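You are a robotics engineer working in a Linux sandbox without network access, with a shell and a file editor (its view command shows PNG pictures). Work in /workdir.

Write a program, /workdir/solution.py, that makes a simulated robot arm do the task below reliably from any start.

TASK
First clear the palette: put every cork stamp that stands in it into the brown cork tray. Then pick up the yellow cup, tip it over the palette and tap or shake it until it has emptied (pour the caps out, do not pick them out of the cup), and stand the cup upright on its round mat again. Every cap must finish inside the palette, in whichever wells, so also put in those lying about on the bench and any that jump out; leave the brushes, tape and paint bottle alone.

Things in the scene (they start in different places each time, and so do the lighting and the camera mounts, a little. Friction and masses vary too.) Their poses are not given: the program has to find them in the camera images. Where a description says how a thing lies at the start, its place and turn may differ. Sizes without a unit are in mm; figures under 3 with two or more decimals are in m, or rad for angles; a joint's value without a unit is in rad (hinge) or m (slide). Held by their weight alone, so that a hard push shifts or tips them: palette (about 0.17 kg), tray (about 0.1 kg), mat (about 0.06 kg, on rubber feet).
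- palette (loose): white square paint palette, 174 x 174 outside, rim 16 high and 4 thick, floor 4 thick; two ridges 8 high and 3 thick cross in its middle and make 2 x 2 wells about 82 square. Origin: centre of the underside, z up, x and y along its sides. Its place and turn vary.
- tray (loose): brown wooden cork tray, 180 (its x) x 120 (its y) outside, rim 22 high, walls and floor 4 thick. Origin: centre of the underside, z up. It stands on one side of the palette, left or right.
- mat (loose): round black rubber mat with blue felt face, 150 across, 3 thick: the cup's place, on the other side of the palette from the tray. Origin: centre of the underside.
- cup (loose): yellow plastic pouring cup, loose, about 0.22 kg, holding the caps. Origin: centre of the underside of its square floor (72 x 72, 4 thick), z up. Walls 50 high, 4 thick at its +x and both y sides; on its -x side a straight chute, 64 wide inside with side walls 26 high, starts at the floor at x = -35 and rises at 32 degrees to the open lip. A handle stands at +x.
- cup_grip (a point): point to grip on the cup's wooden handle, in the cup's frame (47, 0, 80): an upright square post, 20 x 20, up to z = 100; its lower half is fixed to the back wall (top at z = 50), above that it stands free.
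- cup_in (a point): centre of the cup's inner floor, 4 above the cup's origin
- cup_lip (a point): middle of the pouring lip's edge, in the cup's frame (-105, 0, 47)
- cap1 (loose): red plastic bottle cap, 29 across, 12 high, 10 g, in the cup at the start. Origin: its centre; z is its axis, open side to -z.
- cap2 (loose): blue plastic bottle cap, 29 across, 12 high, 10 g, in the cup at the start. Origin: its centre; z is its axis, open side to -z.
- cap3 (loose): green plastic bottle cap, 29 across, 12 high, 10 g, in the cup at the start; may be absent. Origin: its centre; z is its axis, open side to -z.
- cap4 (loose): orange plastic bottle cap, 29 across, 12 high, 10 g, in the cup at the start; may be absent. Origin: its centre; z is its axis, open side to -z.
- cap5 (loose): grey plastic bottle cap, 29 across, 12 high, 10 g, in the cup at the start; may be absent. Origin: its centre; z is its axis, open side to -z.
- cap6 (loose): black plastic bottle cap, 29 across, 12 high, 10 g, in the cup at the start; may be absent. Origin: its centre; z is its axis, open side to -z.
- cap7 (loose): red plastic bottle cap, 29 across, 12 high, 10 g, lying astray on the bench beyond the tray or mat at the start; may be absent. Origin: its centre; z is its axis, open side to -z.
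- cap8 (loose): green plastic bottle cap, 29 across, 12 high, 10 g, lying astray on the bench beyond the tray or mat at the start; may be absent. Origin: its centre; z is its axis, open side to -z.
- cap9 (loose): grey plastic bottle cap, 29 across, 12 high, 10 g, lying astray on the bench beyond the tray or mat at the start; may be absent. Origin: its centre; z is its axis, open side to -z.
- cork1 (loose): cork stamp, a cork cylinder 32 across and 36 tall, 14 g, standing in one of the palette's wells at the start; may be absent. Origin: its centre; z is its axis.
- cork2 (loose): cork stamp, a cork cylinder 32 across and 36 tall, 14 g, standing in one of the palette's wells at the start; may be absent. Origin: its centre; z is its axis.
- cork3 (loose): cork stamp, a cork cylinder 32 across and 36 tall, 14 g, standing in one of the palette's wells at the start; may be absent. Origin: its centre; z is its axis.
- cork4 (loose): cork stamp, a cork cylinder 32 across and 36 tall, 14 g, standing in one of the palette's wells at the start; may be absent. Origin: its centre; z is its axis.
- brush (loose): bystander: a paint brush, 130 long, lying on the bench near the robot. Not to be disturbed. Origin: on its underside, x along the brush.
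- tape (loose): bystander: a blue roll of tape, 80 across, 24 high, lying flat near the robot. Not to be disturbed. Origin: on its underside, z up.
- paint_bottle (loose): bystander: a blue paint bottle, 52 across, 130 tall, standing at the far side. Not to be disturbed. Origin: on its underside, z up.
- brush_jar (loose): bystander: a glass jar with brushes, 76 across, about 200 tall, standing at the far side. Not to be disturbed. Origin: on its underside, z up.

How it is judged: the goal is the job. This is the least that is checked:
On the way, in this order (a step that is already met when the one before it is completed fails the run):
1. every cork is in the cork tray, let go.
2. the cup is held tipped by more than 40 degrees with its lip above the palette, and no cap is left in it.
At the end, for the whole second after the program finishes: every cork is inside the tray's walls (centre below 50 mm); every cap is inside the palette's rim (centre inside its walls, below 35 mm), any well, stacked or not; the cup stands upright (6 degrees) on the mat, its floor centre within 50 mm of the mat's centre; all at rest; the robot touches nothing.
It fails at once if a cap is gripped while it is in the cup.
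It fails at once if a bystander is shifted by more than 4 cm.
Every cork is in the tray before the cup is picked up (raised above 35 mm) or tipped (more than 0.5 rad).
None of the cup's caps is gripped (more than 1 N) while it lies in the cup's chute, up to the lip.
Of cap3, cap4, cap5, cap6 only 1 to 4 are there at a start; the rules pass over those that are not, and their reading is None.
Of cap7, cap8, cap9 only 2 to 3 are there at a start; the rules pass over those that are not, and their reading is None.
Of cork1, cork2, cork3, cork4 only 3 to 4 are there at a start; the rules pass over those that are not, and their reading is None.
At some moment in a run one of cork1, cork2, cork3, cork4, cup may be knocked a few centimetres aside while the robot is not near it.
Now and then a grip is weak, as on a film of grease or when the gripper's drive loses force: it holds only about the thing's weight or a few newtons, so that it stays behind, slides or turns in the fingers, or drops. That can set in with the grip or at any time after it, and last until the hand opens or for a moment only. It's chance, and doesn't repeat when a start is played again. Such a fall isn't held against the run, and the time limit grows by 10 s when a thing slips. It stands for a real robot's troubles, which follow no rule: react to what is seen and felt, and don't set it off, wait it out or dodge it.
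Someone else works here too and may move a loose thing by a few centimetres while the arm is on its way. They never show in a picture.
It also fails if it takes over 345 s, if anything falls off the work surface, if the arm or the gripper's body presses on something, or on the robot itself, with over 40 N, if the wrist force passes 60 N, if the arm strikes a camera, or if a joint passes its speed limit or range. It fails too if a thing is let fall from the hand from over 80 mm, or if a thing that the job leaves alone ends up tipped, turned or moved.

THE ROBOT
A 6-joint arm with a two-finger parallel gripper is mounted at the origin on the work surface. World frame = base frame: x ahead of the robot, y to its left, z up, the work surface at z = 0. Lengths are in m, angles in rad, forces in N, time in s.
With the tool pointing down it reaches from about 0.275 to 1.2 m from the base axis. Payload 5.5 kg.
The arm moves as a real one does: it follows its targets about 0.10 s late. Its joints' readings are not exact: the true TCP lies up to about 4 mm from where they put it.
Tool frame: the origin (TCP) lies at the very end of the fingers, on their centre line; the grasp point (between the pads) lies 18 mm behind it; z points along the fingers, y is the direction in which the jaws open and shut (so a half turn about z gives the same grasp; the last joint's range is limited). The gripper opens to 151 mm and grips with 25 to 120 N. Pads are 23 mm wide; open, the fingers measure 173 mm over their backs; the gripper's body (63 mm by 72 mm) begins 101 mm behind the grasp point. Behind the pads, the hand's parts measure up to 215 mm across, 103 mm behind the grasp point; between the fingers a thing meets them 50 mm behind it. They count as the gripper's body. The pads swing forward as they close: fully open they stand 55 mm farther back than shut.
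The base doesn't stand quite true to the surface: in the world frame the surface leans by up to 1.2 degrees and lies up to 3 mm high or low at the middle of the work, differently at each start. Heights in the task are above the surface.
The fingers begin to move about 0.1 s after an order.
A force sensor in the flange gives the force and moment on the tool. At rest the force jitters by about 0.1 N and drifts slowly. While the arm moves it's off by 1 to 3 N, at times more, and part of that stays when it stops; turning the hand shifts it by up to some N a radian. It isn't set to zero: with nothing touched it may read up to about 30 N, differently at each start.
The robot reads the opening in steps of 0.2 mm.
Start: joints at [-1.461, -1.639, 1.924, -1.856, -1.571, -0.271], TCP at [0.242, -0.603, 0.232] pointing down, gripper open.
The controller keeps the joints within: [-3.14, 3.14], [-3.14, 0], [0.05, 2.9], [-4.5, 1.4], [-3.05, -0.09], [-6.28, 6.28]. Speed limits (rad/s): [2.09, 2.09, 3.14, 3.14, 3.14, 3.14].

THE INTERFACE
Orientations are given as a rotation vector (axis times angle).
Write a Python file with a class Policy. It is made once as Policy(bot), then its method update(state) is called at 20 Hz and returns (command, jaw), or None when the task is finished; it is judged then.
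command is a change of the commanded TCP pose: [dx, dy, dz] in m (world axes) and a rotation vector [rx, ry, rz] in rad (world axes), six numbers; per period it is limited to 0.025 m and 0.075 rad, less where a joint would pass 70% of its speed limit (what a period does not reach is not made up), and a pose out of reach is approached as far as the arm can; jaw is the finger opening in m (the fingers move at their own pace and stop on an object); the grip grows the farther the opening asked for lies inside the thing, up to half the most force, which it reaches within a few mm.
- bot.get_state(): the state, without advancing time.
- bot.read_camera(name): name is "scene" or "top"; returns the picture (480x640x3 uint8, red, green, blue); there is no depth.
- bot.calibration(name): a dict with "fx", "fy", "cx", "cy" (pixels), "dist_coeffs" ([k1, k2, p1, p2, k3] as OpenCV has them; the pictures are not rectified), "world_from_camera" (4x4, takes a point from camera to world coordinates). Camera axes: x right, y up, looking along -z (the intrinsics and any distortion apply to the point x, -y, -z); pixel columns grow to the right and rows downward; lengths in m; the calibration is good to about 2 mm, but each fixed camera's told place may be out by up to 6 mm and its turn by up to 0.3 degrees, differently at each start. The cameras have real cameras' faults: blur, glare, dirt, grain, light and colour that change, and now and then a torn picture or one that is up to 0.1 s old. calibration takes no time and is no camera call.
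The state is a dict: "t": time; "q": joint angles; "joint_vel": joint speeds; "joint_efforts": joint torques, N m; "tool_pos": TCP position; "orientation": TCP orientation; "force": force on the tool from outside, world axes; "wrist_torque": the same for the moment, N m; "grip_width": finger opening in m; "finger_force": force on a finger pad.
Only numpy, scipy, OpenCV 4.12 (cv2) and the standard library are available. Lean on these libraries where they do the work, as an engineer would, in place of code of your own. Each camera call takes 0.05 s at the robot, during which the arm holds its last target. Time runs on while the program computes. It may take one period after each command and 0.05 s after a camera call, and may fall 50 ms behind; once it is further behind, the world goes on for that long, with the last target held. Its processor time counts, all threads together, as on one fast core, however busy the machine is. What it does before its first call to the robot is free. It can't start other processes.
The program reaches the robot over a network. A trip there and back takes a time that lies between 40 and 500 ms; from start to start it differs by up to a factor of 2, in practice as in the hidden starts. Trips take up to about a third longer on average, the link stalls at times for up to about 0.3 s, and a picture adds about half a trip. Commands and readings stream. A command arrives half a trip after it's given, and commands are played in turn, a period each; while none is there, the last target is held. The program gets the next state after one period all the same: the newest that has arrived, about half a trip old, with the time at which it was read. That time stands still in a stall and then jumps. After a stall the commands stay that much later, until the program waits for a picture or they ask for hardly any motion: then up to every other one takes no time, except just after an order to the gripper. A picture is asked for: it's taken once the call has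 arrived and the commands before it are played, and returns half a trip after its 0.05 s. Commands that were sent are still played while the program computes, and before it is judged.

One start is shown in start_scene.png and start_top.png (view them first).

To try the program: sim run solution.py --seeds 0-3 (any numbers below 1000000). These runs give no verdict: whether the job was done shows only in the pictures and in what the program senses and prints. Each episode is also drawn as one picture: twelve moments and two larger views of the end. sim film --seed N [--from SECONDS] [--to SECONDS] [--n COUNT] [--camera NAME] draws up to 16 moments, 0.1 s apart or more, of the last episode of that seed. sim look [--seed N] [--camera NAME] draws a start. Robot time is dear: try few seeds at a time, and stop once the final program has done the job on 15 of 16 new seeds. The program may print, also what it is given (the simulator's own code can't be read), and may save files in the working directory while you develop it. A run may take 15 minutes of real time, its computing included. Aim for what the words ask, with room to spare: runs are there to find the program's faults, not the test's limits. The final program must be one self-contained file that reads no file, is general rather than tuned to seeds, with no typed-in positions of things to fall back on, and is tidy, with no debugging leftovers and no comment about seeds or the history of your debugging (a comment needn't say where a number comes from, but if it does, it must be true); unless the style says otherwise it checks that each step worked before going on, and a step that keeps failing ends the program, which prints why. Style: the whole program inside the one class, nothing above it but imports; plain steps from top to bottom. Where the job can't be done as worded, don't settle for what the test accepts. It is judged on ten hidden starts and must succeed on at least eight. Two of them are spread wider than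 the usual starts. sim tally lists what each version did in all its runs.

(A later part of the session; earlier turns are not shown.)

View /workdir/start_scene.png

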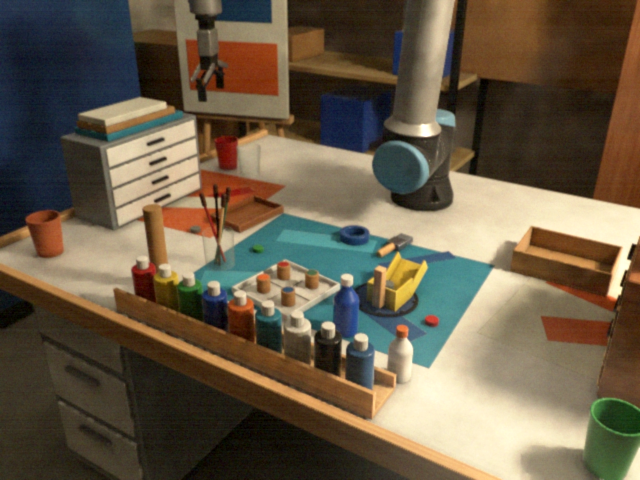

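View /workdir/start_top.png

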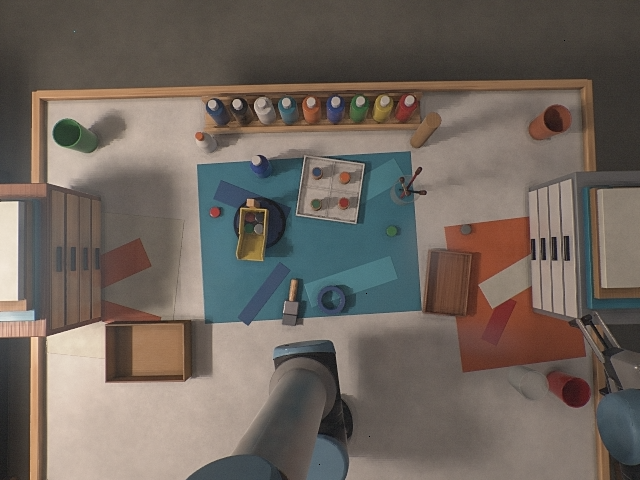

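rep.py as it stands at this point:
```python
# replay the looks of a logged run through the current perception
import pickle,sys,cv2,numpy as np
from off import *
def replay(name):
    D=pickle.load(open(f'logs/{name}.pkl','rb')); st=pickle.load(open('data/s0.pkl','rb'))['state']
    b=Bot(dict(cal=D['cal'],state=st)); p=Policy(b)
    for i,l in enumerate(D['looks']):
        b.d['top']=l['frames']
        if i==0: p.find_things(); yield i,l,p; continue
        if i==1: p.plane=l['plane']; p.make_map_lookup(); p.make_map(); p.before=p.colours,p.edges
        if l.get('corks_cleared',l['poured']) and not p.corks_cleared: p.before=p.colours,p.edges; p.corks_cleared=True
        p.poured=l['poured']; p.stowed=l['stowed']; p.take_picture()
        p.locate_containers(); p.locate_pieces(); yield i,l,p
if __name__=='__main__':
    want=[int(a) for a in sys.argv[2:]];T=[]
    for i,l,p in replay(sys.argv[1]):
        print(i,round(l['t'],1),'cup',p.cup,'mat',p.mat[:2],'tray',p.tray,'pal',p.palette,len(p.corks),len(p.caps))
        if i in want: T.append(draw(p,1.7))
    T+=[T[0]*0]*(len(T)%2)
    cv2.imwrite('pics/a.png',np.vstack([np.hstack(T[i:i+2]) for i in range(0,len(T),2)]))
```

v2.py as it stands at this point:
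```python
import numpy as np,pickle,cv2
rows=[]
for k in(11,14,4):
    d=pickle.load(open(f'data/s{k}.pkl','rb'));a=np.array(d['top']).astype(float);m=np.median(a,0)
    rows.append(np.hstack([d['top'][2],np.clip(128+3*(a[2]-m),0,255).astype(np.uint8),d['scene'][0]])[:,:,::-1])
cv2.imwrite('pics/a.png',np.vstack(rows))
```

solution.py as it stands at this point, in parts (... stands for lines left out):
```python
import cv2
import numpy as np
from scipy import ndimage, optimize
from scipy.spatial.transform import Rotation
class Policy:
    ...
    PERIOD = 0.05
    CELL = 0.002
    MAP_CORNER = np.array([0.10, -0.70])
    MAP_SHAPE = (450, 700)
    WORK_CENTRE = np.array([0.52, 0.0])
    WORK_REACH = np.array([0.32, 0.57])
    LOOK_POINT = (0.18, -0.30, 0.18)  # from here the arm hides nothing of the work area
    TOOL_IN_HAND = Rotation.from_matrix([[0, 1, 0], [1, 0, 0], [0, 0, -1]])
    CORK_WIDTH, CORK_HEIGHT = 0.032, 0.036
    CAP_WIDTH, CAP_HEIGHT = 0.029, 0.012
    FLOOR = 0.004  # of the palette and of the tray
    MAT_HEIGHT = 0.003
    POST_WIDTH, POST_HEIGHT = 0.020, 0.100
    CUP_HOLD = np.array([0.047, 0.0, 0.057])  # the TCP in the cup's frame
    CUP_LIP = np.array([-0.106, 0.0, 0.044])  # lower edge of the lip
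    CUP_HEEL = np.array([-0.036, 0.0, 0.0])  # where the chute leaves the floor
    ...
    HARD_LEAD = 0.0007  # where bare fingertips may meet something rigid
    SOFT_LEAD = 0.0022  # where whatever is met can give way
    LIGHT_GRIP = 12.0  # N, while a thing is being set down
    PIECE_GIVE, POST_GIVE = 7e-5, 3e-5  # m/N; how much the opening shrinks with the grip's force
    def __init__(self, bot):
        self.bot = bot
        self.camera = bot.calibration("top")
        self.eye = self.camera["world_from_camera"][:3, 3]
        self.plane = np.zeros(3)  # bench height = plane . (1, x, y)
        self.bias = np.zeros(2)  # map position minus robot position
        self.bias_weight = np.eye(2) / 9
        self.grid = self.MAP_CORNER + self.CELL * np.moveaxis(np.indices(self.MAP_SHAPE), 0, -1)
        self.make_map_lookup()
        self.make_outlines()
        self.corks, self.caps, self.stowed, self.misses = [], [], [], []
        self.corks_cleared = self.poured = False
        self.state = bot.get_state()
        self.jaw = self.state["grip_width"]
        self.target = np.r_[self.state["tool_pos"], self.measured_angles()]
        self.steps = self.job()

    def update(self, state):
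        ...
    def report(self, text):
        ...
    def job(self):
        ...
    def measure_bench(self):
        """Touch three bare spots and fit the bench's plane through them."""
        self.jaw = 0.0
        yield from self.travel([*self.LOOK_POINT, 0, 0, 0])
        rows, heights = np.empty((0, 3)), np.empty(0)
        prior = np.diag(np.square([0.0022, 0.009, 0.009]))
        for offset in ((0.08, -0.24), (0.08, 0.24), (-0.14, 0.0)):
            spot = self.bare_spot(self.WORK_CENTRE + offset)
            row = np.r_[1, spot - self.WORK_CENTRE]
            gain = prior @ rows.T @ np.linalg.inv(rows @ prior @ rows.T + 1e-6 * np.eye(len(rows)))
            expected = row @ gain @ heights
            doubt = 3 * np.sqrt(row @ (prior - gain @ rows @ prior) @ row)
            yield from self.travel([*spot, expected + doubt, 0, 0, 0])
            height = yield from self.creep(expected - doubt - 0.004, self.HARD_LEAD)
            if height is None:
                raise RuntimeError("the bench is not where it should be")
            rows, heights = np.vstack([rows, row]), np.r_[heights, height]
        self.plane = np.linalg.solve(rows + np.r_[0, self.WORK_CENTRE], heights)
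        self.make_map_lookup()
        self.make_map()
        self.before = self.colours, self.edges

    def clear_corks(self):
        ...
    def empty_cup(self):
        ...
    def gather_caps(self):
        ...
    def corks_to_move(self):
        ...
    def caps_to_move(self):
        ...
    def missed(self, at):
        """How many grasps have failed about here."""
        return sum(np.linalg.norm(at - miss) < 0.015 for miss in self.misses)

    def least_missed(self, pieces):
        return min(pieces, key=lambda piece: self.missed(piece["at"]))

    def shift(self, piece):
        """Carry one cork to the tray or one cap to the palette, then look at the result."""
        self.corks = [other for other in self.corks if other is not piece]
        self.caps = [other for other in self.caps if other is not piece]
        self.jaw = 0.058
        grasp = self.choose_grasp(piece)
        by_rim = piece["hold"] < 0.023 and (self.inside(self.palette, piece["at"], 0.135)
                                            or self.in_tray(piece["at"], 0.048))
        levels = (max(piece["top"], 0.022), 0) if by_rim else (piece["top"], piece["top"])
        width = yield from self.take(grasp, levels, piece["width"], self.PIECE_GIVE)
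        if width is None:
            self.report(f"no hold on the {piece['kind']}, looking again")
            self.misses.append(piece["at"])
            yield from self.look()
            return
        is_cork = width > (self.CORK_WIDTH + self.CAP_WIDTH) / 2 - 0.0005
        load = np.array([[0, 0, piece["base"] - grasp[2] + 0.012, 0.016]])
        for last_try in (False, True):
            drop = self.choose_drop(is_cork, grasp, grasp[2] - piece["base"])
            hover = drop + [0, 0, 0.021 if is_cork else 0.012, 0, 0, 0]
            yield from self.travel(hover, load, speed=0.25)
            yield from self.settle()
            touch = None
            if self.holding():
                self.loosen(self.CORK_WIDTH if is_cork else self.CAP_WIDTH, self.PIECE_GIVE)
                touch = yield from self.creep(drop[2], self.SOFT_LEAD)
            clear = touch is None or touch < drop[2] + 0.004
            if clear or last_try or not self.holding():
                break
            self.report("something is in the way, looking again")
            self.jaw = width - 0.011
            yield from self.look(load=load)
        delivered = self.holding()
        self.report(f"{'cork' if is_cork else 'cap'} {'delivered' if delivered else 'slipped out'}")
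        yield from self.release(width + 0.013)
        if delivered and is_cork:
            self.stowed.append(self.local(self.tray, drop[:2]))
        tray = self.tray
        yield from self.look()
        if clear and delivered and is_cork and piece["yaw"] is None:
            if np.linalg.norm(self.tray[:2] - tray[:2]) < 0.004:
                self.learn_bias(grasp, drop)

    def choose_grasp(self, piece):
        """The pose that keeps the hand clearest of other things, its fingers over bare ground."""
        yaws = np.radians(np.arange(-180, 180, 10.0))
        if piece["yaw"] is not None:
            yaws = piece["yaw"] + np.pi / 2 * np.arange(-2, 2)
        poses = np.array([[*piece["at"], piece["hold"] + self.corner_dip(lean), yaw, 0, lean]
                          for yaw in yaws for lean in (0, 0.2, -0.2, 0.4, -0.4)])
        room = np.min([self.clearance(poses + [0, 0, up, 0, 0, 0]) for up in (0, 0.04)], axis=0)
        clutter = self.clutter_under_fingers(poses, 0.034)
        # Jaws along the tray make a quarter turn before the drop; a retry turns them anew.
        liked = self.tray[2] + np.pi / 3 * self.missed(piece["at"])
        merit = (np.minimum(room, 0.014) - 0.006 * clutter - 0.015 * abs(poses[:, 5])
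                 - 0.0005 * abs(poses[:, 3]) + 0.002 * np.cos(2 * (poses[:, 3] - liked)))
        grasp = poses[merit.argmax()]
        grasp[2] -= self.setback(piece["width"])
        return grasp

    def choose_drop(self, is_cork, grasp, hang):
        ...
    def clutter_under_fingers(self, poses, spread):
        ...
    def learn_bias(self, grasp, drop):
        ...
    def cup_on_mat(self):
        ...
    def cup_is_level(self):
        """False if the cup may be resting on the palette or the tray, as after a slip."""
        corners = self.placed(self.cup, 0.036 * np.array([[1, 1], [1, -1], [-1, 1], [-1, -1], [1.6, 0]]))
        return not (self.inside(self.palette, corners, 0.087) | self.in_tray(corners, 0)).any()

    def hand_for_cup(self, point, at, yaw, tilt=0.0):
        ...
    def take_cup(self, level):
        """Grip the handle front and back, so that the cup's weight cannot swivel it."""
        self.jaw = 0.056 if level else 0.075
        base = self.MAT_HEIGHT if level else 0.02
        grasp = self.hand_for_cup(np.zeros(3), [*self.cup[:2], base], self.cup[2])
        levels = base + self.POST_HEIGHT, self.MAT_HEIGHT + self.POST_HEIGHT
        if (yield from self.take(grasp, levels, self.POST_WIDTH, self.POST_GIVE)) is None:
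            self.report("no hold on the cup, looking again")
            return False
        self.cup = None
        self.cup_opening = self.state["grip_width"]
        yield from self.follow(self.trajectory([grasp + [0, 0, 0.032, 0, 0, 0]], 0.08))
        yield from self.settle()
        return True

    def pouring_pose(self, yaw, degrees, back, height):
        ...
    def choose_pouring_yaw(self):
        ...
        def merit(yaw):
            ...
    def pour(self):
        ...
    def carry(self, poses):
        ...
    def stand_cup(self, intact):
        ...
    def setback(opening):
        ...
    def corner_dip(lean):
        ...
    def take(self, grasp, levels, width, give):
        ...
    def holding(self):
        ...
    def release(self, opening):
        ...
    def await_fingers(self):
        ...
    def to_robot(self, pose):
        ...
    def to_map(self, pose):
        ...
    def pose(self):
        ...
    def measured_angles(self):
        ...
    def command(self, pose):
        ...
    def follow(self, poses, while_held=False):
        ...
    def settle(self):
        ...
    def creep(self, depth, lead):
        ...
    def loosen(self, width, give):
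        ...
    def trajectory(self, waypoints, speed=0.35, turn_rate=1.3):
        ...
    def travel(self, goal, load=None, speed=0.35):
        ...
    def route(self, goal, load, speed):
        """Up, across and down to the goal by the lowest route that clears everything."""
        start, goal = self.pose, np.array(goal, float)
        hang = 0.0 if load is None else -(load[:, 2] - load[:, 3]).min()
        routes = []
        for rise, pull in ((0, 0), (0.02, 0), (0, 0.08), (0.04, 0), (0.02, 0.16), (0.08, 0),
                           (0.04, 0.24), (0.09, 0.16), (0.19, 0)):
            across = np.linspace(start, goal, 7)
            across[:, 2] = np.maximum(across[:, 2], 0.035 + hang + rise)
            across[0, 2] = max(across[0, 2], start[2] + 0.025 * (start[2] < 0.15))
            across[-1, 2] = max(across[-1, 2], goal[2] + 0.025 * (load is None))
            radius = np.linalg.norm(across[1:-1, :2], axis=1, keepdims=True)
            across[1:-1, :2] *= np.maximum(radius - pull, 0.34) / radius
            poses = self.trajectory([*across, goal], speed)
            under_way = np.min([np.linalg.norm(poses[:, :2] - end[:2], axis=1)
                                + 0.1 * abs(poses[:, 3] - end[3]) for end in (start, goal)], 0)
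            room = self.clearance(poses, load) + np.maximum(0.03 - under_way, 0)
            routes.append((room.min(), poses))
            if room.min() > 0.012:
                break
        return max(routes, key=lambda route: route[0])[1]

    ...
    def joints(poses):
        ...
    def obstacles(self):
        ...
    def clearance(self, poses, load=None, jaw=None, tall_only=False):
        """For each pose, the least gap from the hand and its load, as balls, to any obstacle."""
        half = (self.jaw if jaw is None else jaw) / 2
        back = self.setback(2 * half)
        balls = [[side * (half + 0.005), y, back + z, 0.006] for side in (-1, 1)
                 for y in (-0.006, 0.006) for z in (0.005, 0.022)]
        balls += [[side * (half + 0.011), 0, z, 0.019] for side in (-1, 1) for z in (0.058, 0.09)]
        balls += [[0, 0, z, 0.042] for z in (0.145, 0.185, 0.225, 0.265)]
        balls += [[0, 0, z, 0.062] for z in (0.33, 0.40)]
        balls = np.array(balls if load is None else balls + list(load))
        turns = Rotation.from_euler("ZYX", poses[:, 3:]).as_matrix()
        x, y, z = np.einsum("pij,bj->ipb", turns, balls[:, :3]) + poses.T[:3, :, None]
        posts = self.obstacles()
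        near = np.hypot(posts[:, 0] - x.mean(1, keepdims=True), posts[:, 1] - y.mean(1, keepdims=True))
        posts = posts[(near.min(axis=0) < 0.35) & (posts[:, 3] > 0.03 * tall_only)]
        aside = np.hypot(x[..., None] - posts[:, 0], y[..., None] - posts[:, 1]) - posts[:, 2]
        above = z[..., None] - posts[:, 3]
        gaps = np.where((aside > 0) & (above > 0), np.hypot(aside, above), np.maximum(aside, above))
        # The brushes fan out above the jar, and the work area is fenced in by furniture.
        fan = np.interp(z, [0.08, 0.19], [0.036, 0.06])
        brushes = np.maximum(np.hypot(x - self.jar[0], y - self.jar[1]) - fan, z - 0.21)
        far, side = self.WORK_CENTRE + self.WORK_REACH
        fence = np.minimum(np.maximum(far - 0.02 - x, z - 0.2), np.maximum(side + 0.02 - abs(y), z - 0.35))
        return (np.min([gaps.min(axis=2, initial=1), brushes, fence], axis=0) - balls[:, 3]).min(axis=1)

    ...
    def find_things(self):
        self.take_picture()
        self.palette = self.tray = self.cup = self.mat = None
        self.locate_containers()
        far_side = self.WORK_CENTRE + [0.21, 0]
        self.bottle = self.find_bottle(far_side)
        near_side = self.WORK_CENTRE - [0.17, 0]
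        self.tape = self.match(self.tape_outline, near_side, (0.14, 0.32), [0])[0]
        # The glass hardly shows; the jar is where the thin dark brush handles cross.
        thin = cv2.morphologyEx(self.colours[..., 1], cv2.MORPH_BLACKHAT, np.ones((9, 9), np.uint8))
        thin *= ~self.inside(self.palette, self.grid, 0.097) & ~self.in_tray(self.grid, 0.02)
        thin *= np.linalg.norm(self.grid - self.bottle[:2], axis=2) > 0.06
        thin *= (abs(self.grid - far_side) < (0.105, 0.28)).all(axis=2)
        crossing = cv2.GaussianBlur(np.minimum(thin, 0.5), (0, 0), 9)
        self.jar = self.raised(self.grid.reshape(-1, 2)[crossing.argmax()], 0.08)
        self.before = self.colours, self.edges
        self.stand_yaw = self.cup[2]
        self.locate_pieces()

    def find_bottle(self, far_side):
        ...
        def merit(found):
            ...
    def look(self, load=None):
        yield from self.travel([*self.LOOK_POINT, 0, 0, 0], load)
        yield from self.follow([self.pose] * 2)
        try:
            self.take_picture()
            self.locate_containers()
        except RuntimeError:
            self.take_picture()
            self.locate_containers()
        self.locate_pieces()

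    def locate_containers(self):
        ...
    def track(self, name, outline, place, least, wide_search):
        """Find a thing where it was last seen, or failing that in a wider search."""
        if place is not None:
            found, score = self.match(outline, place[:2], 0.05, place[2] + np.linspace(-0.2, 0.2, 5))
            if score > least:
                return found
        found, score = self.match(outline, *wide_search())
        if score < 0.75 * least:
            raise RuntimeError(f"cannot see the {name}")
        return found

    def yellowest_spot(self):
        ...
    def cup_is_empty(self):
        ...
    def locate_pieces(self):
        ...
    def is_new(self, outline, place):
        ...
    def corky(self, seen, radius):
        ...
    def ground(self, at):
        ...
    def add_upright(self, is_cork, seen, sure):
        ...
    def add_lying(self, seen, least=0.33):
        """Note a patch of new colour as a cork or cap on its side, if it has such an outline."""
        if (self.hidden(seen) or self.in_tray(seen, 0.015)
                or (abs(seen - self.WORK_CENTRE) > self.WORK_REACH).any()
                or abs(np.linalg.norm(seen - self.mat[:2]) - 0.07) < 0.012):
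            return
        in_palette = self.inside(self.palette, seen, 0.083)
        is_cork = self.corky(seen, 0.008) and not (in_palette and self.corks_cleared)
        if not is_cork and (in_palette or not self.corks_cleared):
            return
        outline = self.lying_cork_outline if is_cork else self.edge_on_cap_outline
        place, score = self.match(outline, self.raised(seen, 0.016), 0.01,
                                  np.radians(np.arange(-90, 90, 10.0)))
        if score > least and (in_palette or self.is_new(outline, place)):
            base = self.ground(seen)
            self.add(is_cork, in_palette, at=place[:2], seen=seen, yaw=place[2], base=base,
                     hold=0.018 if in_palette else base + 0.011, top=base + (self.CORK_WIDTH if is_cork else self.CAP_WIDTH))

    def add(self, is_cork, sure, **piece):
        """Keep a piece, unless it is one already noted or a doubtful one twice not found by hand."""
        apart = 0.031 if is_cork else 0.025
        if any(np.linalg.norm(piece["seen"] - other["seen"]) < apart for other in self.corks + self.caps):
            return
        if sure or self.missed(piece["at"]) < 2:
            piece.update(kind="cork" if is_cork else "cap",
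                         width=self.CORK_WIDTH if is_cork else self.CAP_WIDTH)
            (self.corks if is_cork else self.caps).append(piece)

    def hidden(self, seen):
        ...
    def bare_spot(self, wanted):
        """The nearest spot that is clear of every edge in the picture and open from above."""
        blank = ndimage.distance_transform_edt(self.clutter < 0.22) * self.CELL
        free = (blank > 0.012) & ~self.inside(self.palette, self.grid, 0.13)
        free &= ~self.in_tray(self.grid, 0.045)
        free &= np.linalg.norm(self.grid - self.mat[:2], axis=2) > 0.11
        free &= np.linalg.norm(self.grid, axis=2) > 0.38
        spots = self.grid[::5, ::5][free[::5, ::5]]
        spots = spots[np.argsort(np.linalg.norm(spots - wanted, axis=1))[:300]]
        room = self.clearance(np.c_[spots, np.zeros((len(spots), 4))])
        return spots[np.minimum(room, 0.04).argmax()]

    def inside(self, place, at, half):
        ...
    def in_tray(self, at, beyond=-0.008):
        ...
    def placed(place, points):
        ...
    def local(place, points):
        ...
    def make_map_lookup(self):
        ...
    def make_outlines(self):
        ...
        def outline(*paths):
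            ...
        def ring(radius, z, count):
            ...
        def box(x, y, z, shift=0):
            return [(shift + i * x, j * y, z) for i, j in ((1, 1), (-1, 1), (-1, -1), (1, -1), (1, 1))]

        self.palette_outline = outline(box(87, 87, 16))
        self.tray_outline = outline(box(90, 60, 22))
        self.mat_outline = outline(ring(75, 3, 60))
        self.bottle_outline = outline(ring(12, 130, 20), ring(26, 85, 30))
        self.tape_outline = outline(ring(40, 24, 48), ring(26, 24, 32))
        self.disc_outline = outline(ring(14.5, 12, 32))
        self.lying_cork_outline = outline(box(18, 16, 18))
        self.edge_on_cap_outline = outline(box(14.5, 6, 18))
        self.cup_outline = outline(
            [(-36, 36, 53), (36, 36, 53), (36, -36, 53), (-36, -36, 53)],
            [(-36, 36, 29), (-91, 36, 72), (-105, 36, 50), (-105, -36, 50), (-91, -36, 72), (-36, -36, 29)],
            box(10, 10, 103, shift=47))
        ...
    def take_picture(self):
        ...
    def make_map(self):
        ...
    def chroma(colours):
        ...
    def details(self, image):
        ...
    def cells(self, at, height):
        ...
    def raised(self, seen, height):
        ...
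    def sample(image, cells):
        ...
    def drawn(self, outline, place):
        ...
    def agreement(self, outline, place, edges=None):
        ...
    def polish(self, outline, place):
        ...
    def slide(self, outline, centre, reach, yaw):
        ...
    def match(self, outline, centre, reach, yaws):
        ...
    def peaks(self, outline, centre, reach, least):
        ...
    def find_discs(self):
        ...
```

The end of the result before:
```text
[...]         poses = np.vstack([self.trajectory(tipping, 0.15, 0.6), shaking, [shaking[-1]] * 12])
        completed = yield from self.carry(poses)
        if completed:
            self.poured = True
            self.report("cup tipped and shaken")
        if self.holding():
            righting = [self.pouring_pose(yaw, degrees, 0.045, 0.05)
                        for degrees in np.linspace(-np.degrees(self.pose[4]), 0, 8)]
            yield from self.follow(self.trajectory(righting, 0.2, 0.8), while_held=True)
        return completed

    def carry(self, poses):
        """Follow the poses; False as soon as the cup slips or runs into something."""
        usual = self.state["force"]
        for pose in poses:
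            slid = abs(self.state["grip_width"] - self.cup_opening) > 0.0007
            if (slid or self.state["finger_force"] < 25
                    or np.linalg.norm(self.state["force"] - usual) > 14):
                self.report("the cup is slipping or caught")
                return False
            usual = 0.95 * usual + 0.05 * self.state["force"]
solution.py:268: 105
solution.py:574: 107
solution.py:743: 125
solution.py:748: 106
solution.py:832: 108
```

```bash
cd /workdir; python3 - <<'E'
s=open('solution.py').read()
def R(a,b,n=1):
    global s
    assert s.count(a)==n,a
    s=s.replace(a,b)
def B(a,b,new):
    global s
    i=s.index(a);j=s.index(b,i); s=s[:i]+new+s[j:]
R("doubt = 3 *","doubt = 3.5 *")
R('''fit the bench's plane through them."""''','''fit the bench's plane through them.

        Each touch starts just above the highest the bench can be, given the touches so far.
        """''')
R("self.in_tray(self.grid, 0.045)","self.in_tray(self.grid, 0.06)");R("axis=2) > 0.11","axis=2) > 0.135");R("np.minimum(room, 0.04)","np.minimum(room, 0.055)")
R("hang = 0.0 if load is None else -(load[:, 2] - load[:, 3]).min()","lowest = 0.06 if load is None else 0.035 - (load[:, 2] - load[:, 3]).min()")
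R("0.035 + hang + rise","lowest + rise")
R("if room.min() > 0.012:","if room.min() > (0.018 if load is None else 0.012):")
R("""            found, score = self.match(outline, place[:2], 0.05, place[2] + np.linspace(-0.2, 0.2, 5))
""","""            yaws = place[2] + np.linspace(-0.35, 0.35, 9)
            found, score = self.match(outline, place[:2], 0.075, yaws)
""")
B("    def shift(self","    def choose_grasp",'''    def shift(self, piece):
        """Carry one cork to the tray or one cap to the palette, then look at the result."""
        self.corks = [other for other in self.corks if other is not piece]
        self.caps = [other for other in self.caps if other is not piece]
        self.jaw = 0.058
        grasp = self.choose_grasp(piece)
        by_rim = piece["hold"] < 0.023 and (self.inside(self.palette, piece["at"], 0.135)
                                            or self.in_tray(piece["at"], 0.048))
        levels = (max(piece["top"], 0.022), 0) if by_rim else (piece["top"], piece["top"])
        width = yield from self.take(grasp, levels, piece["width"], self.PIECE_GIVE)
        if width is None:
            self.report(f"no hold on the {piece['kind']}, looking again")
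            self.misses.append(piece["at"])
            yield from self.look()
            return
        is_cork = width > (self.CORK_WIDTH + self.CAP_WIDTH) / 2 - 0.0005
        drop = yield from self.put_down(is_cork, grasp, grasp[2] - piece["base"])
        self.report(f"{'cork' if is_cork else 'cap'} {'slipped out' if drop is None else 'delivered'}")
        yield from self.release(width + 0.013)
        stowed, tray = is_cork and drop is not None, self.tray
        if stowed:
            self.stowed.append(self.local(tray, drop[:2]))
        yield from self.look()
        if stowed and piece["yaw"] is None and np.linalg.norm(self.tray[:2] - tray[:2]) < 0.004:
            self.learn_bias(grasp, drop)

    def put_down(self, is_cork, grasp, hang):
        """Lower the held piece at a free place. Returns the pose there, or None if it was lost.

        `hang` is how far the piece reaches below the TCP.
        """
        load, firm = np.array([[0, 0, 0.012 - hang, 0.016]]), self.jaw
        for last_try in (False, True):
            drop = self.choose_drop(is_cork, grasp, hang)
            hover = drop + [0, 0, 0.021 if is_cork else 0.012, 0, 0, 0]
            yield from self.travel(hover, load, speed=0.25)
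            yield from self.settle()
            if not self.holding():
                return None
            self.loosen(self.CORK_WIDTH if is_cork else self.CAP_WIDTH, self.PIECE_GIVE)
            touch = yield from self.creep(drop[2], self.SOFT_LEAD)
            if not self.holding():
                return None
            if touch is None or touch < drop[2] + 0.004 or last_try:
                return drop
            self.report("something is in the way, looking again")
            self.jaw = firm
            yield from self.look(load)

''')
R("""        corners = self.placed(self.cup, 0.036 * np.array([[1, 1], [1, -1], [-1, 1], [-1, -1], [1.6, 0]]))
""","""        footprint = np.array([[36, 36], [36, -36], [-36, 36], [-36, -36], [57, 0]]) / 1000
        corners = self.placed(self.cup, footprint)
""")
R("""        fence = np.minimum(np.maximum(far - 0.02 - x, z - 0.2), np.maximum(side + 0.02 - abs(y), z - 0.35))
        return (np.min([gaps.min(axis=2, initial=1), brushes, fence], axis=0) - balls[:, 3]).min(axis=1)
""","""        rack, drawers = np.maximum(far - 0.02 - x, z - 0.2), np.maximum(side + 0.02 - abs(y), z - 0.35)
        nearest = np.min([gaps.min(axis=2, initial=1), brushes, rack, drawers], axis=0)
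        return (nearest - balls[:, 3]).min(axis=1)
""")
R("""            self.add(is_cork, in_palette, at=place[:2], seen=seen, yaw=place[2], base=base,
                     hold=0.018 if in_palette else base + 0.011, top=base + (self.CORK_WIDTH if is_cork else self.CAP_WIDTH))
""","""            top = base + (self.CORK_WIDTH if is_cork else self.CAP_WIDTH)
            self.add(is_cork, in_palette, at=place[:2], seen=seen, yaw=place[2],
                     base=base, top=top, hold=0.018 if in_palette else base + 0.011)
""")
R("""        if any(np.linalg.norm(piece["seen"] - other["seen"]) < apart for other in self.corks + self.caps):
""","""        noted = self.corks + self.caps
        if any(np.linalg.norm(piece["seen"] - other["seen"]) < apart for other in noted):
""")
R("(-105, -36, 50), (-91, -36, 72), (-36, -36, 29)],","(-105, -36, 50), (-91, -36, 72),\n             (-36, -36, 29)],")
R("""        self.corks, self.caps, self.stowed, self.misses = [], [], [], []
""","""        self.palette = self.tray = self.cup = self.mat = None
        self.corks, self.caps = [], []
        self.stowed = []  # where corks were put, in the tray's frame
        self.misses = []  # where grasps failed
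""")
R("""        self.take_picture()
        self.palette = self.tray = self.cup = self.mat = None
""","""        self.take_picture()
""")
R("""        self.cup = None
        self.cup_opening""","""        self.cup = None  # in the hand, so no longer an obstacle
        self.cup_opening""")
open('solution.py','w').write(s)
E
python3 - <<'E'
from rep import *
for k in range(16):
    p=Policy(Bot(pickle.load(open(f'data/s{k}.pkl','rb'))));p.find_things();p.jaw=0
    sp=np.array([p.bare_spot(p.WORK_CENTRE+o) for o in((0.08, -0.24), (0.08, 0.24), (-0.14, 0.0))]); A=np.c_[np.ones(3),sp]
    print(k,sp.round(2).tolist(),'amp',max(abs(np.linalg.solve(A.T,np.r_[1,c['at']])).sum() for c in p.caps).round(1))
E
sim run solution.py --seeds 100-103 | cut -c1-200 | grep -v "delivered\|printed"
```

```text
0 [[0.65, -0.24], [0.63, 0.3], [0.41, 0.05]] amp 1.4
1 [[0.57, -0.21], [0.57, 0.31], [0.5, -0.08]] amp 3.3
2 [[0.61, -0.23], [0.6, 0.24], [0.48, -0.15]] amp 2.1
3 [[0.68, -0.35], [0.6, 0.24], [0.38, 0.05]] amp 1.5
4 [[0.65, -0.31], [0.58, 0.26], [0.42, 0.01]] amp 1.7
5 [[0.6, -0.31], [0.64, 0.22], [0.38, -0.01]] amp 1.5
6 [[0.57, -0.18], [0.55, 0.23], [0.39, 0.13]] amp 2.7
7 [[0.6, -0.24], [0.61, 0.27], [0.43, -0.02]] amp 1.6
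8 [[0.54, -0.25], [0.57, 0.17], [0.48, 0.1]] amp 4.1
9 [[0.62, -0.31], [0.6, 0.36], [0.33, 0.27]] amp 1.7
10 [[0.65, -0.05], [0.64, 0.22], [0.45, 0.03]] amp 2.1
11 [[0.6, -0.24], [0.59, 0.24], [0.39, 0.05]] amp 1.9
12 [[0.68, -0.31], [0.67, 0.31], [0.43, 0.0]] amp 1.9
13 [[0.6, -0.31], [0.63, 0.19], [0.38, -0.01]] amp 1.5
14 [[0.56, -0.24], [0.57, 0.18], [0.48, 0.1]] amp 3.3
15 [[0.55, -0.26], [0.63, 0.18], [0.38, 0.09]] amp 1.6
seed 100: ran (166.93 s, 5.04 s of it while the program computed)
  peaks (forces smoothed over 0.04 s; joint_speed as a share of its limit): {'wrist_N': 26.12, 'joint_speed': 0.55}; upsets: ['cup knocked at 14.3 s']
    115.1 s  cup tipped and shaken
    126.9 s  cup set down
    164.0 s  done: 3 corks seen in the tray, 5 caps seen in the palette, cup on its mat
seed 101: ran (238.82 s, 5.94 s of it while the program computed)
  peaks (forces smoothed over 0.04 s; joint_speed as a share of its limit): {'wrist_N': 26.44, 'joint_speed': 0.57}; upsets: ['cork2 knocked at 25.5 s']
    149.0 s  cup tipped and shaken
    160.5 s  cup set down
    235.4 s  done: 4 corks seen in the tray, 5 caps seen in the palette, cup on its mat
seed 102: ran (178.03 s, 6.28 s of it while the program computed)
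  peaks (forces smoothed over 0.04 s; joint_speed as a share of its limit): {'wrist_N': 20.4, 'joint_speed': 0.57}; upsets: ['tray was moved 26 mm at 6.4 s', 'cork4 knocked at 15.5 s']
    103.1 s  cup tipped and shaken
    112.5 s  cup set down
    156.5 s  no hold on the cap, looking again
    171.4 s  no hold on the cap, looking again
    175.3 s  done: 3 corks seen in the tray, 7 caps seen in the palette, cup on its mat
seed 103: ran (239.27 s, 5.99 s of it while the program computed)
  peaks (forces smoothed over 0.04 s; joint_speed as a share of its limit): {'wrist_N': 26.61, 'joint_speed': 0.57}; upsets: ['cork4 knocked at 19.6 s', 'tray was moved 18 mm at 21.3 s']
    161.9 s  cup tipped and shaken
    174.3 s  cup set down
    235.8 s  done: 4 corks seen in the tray, 7 caps seen in the palette, cup on its mat
seed 100 drawn, picture: /workdir/pics/film_44_100.png
seed 101 drawn, picture: /workdir/pics/film_44_101.png
seed 102 drawn, picture: /workdir/pics/film_44_102.png
seed 103 drawn, picture: /workdir/pics/film_44_103.png
4 run
```

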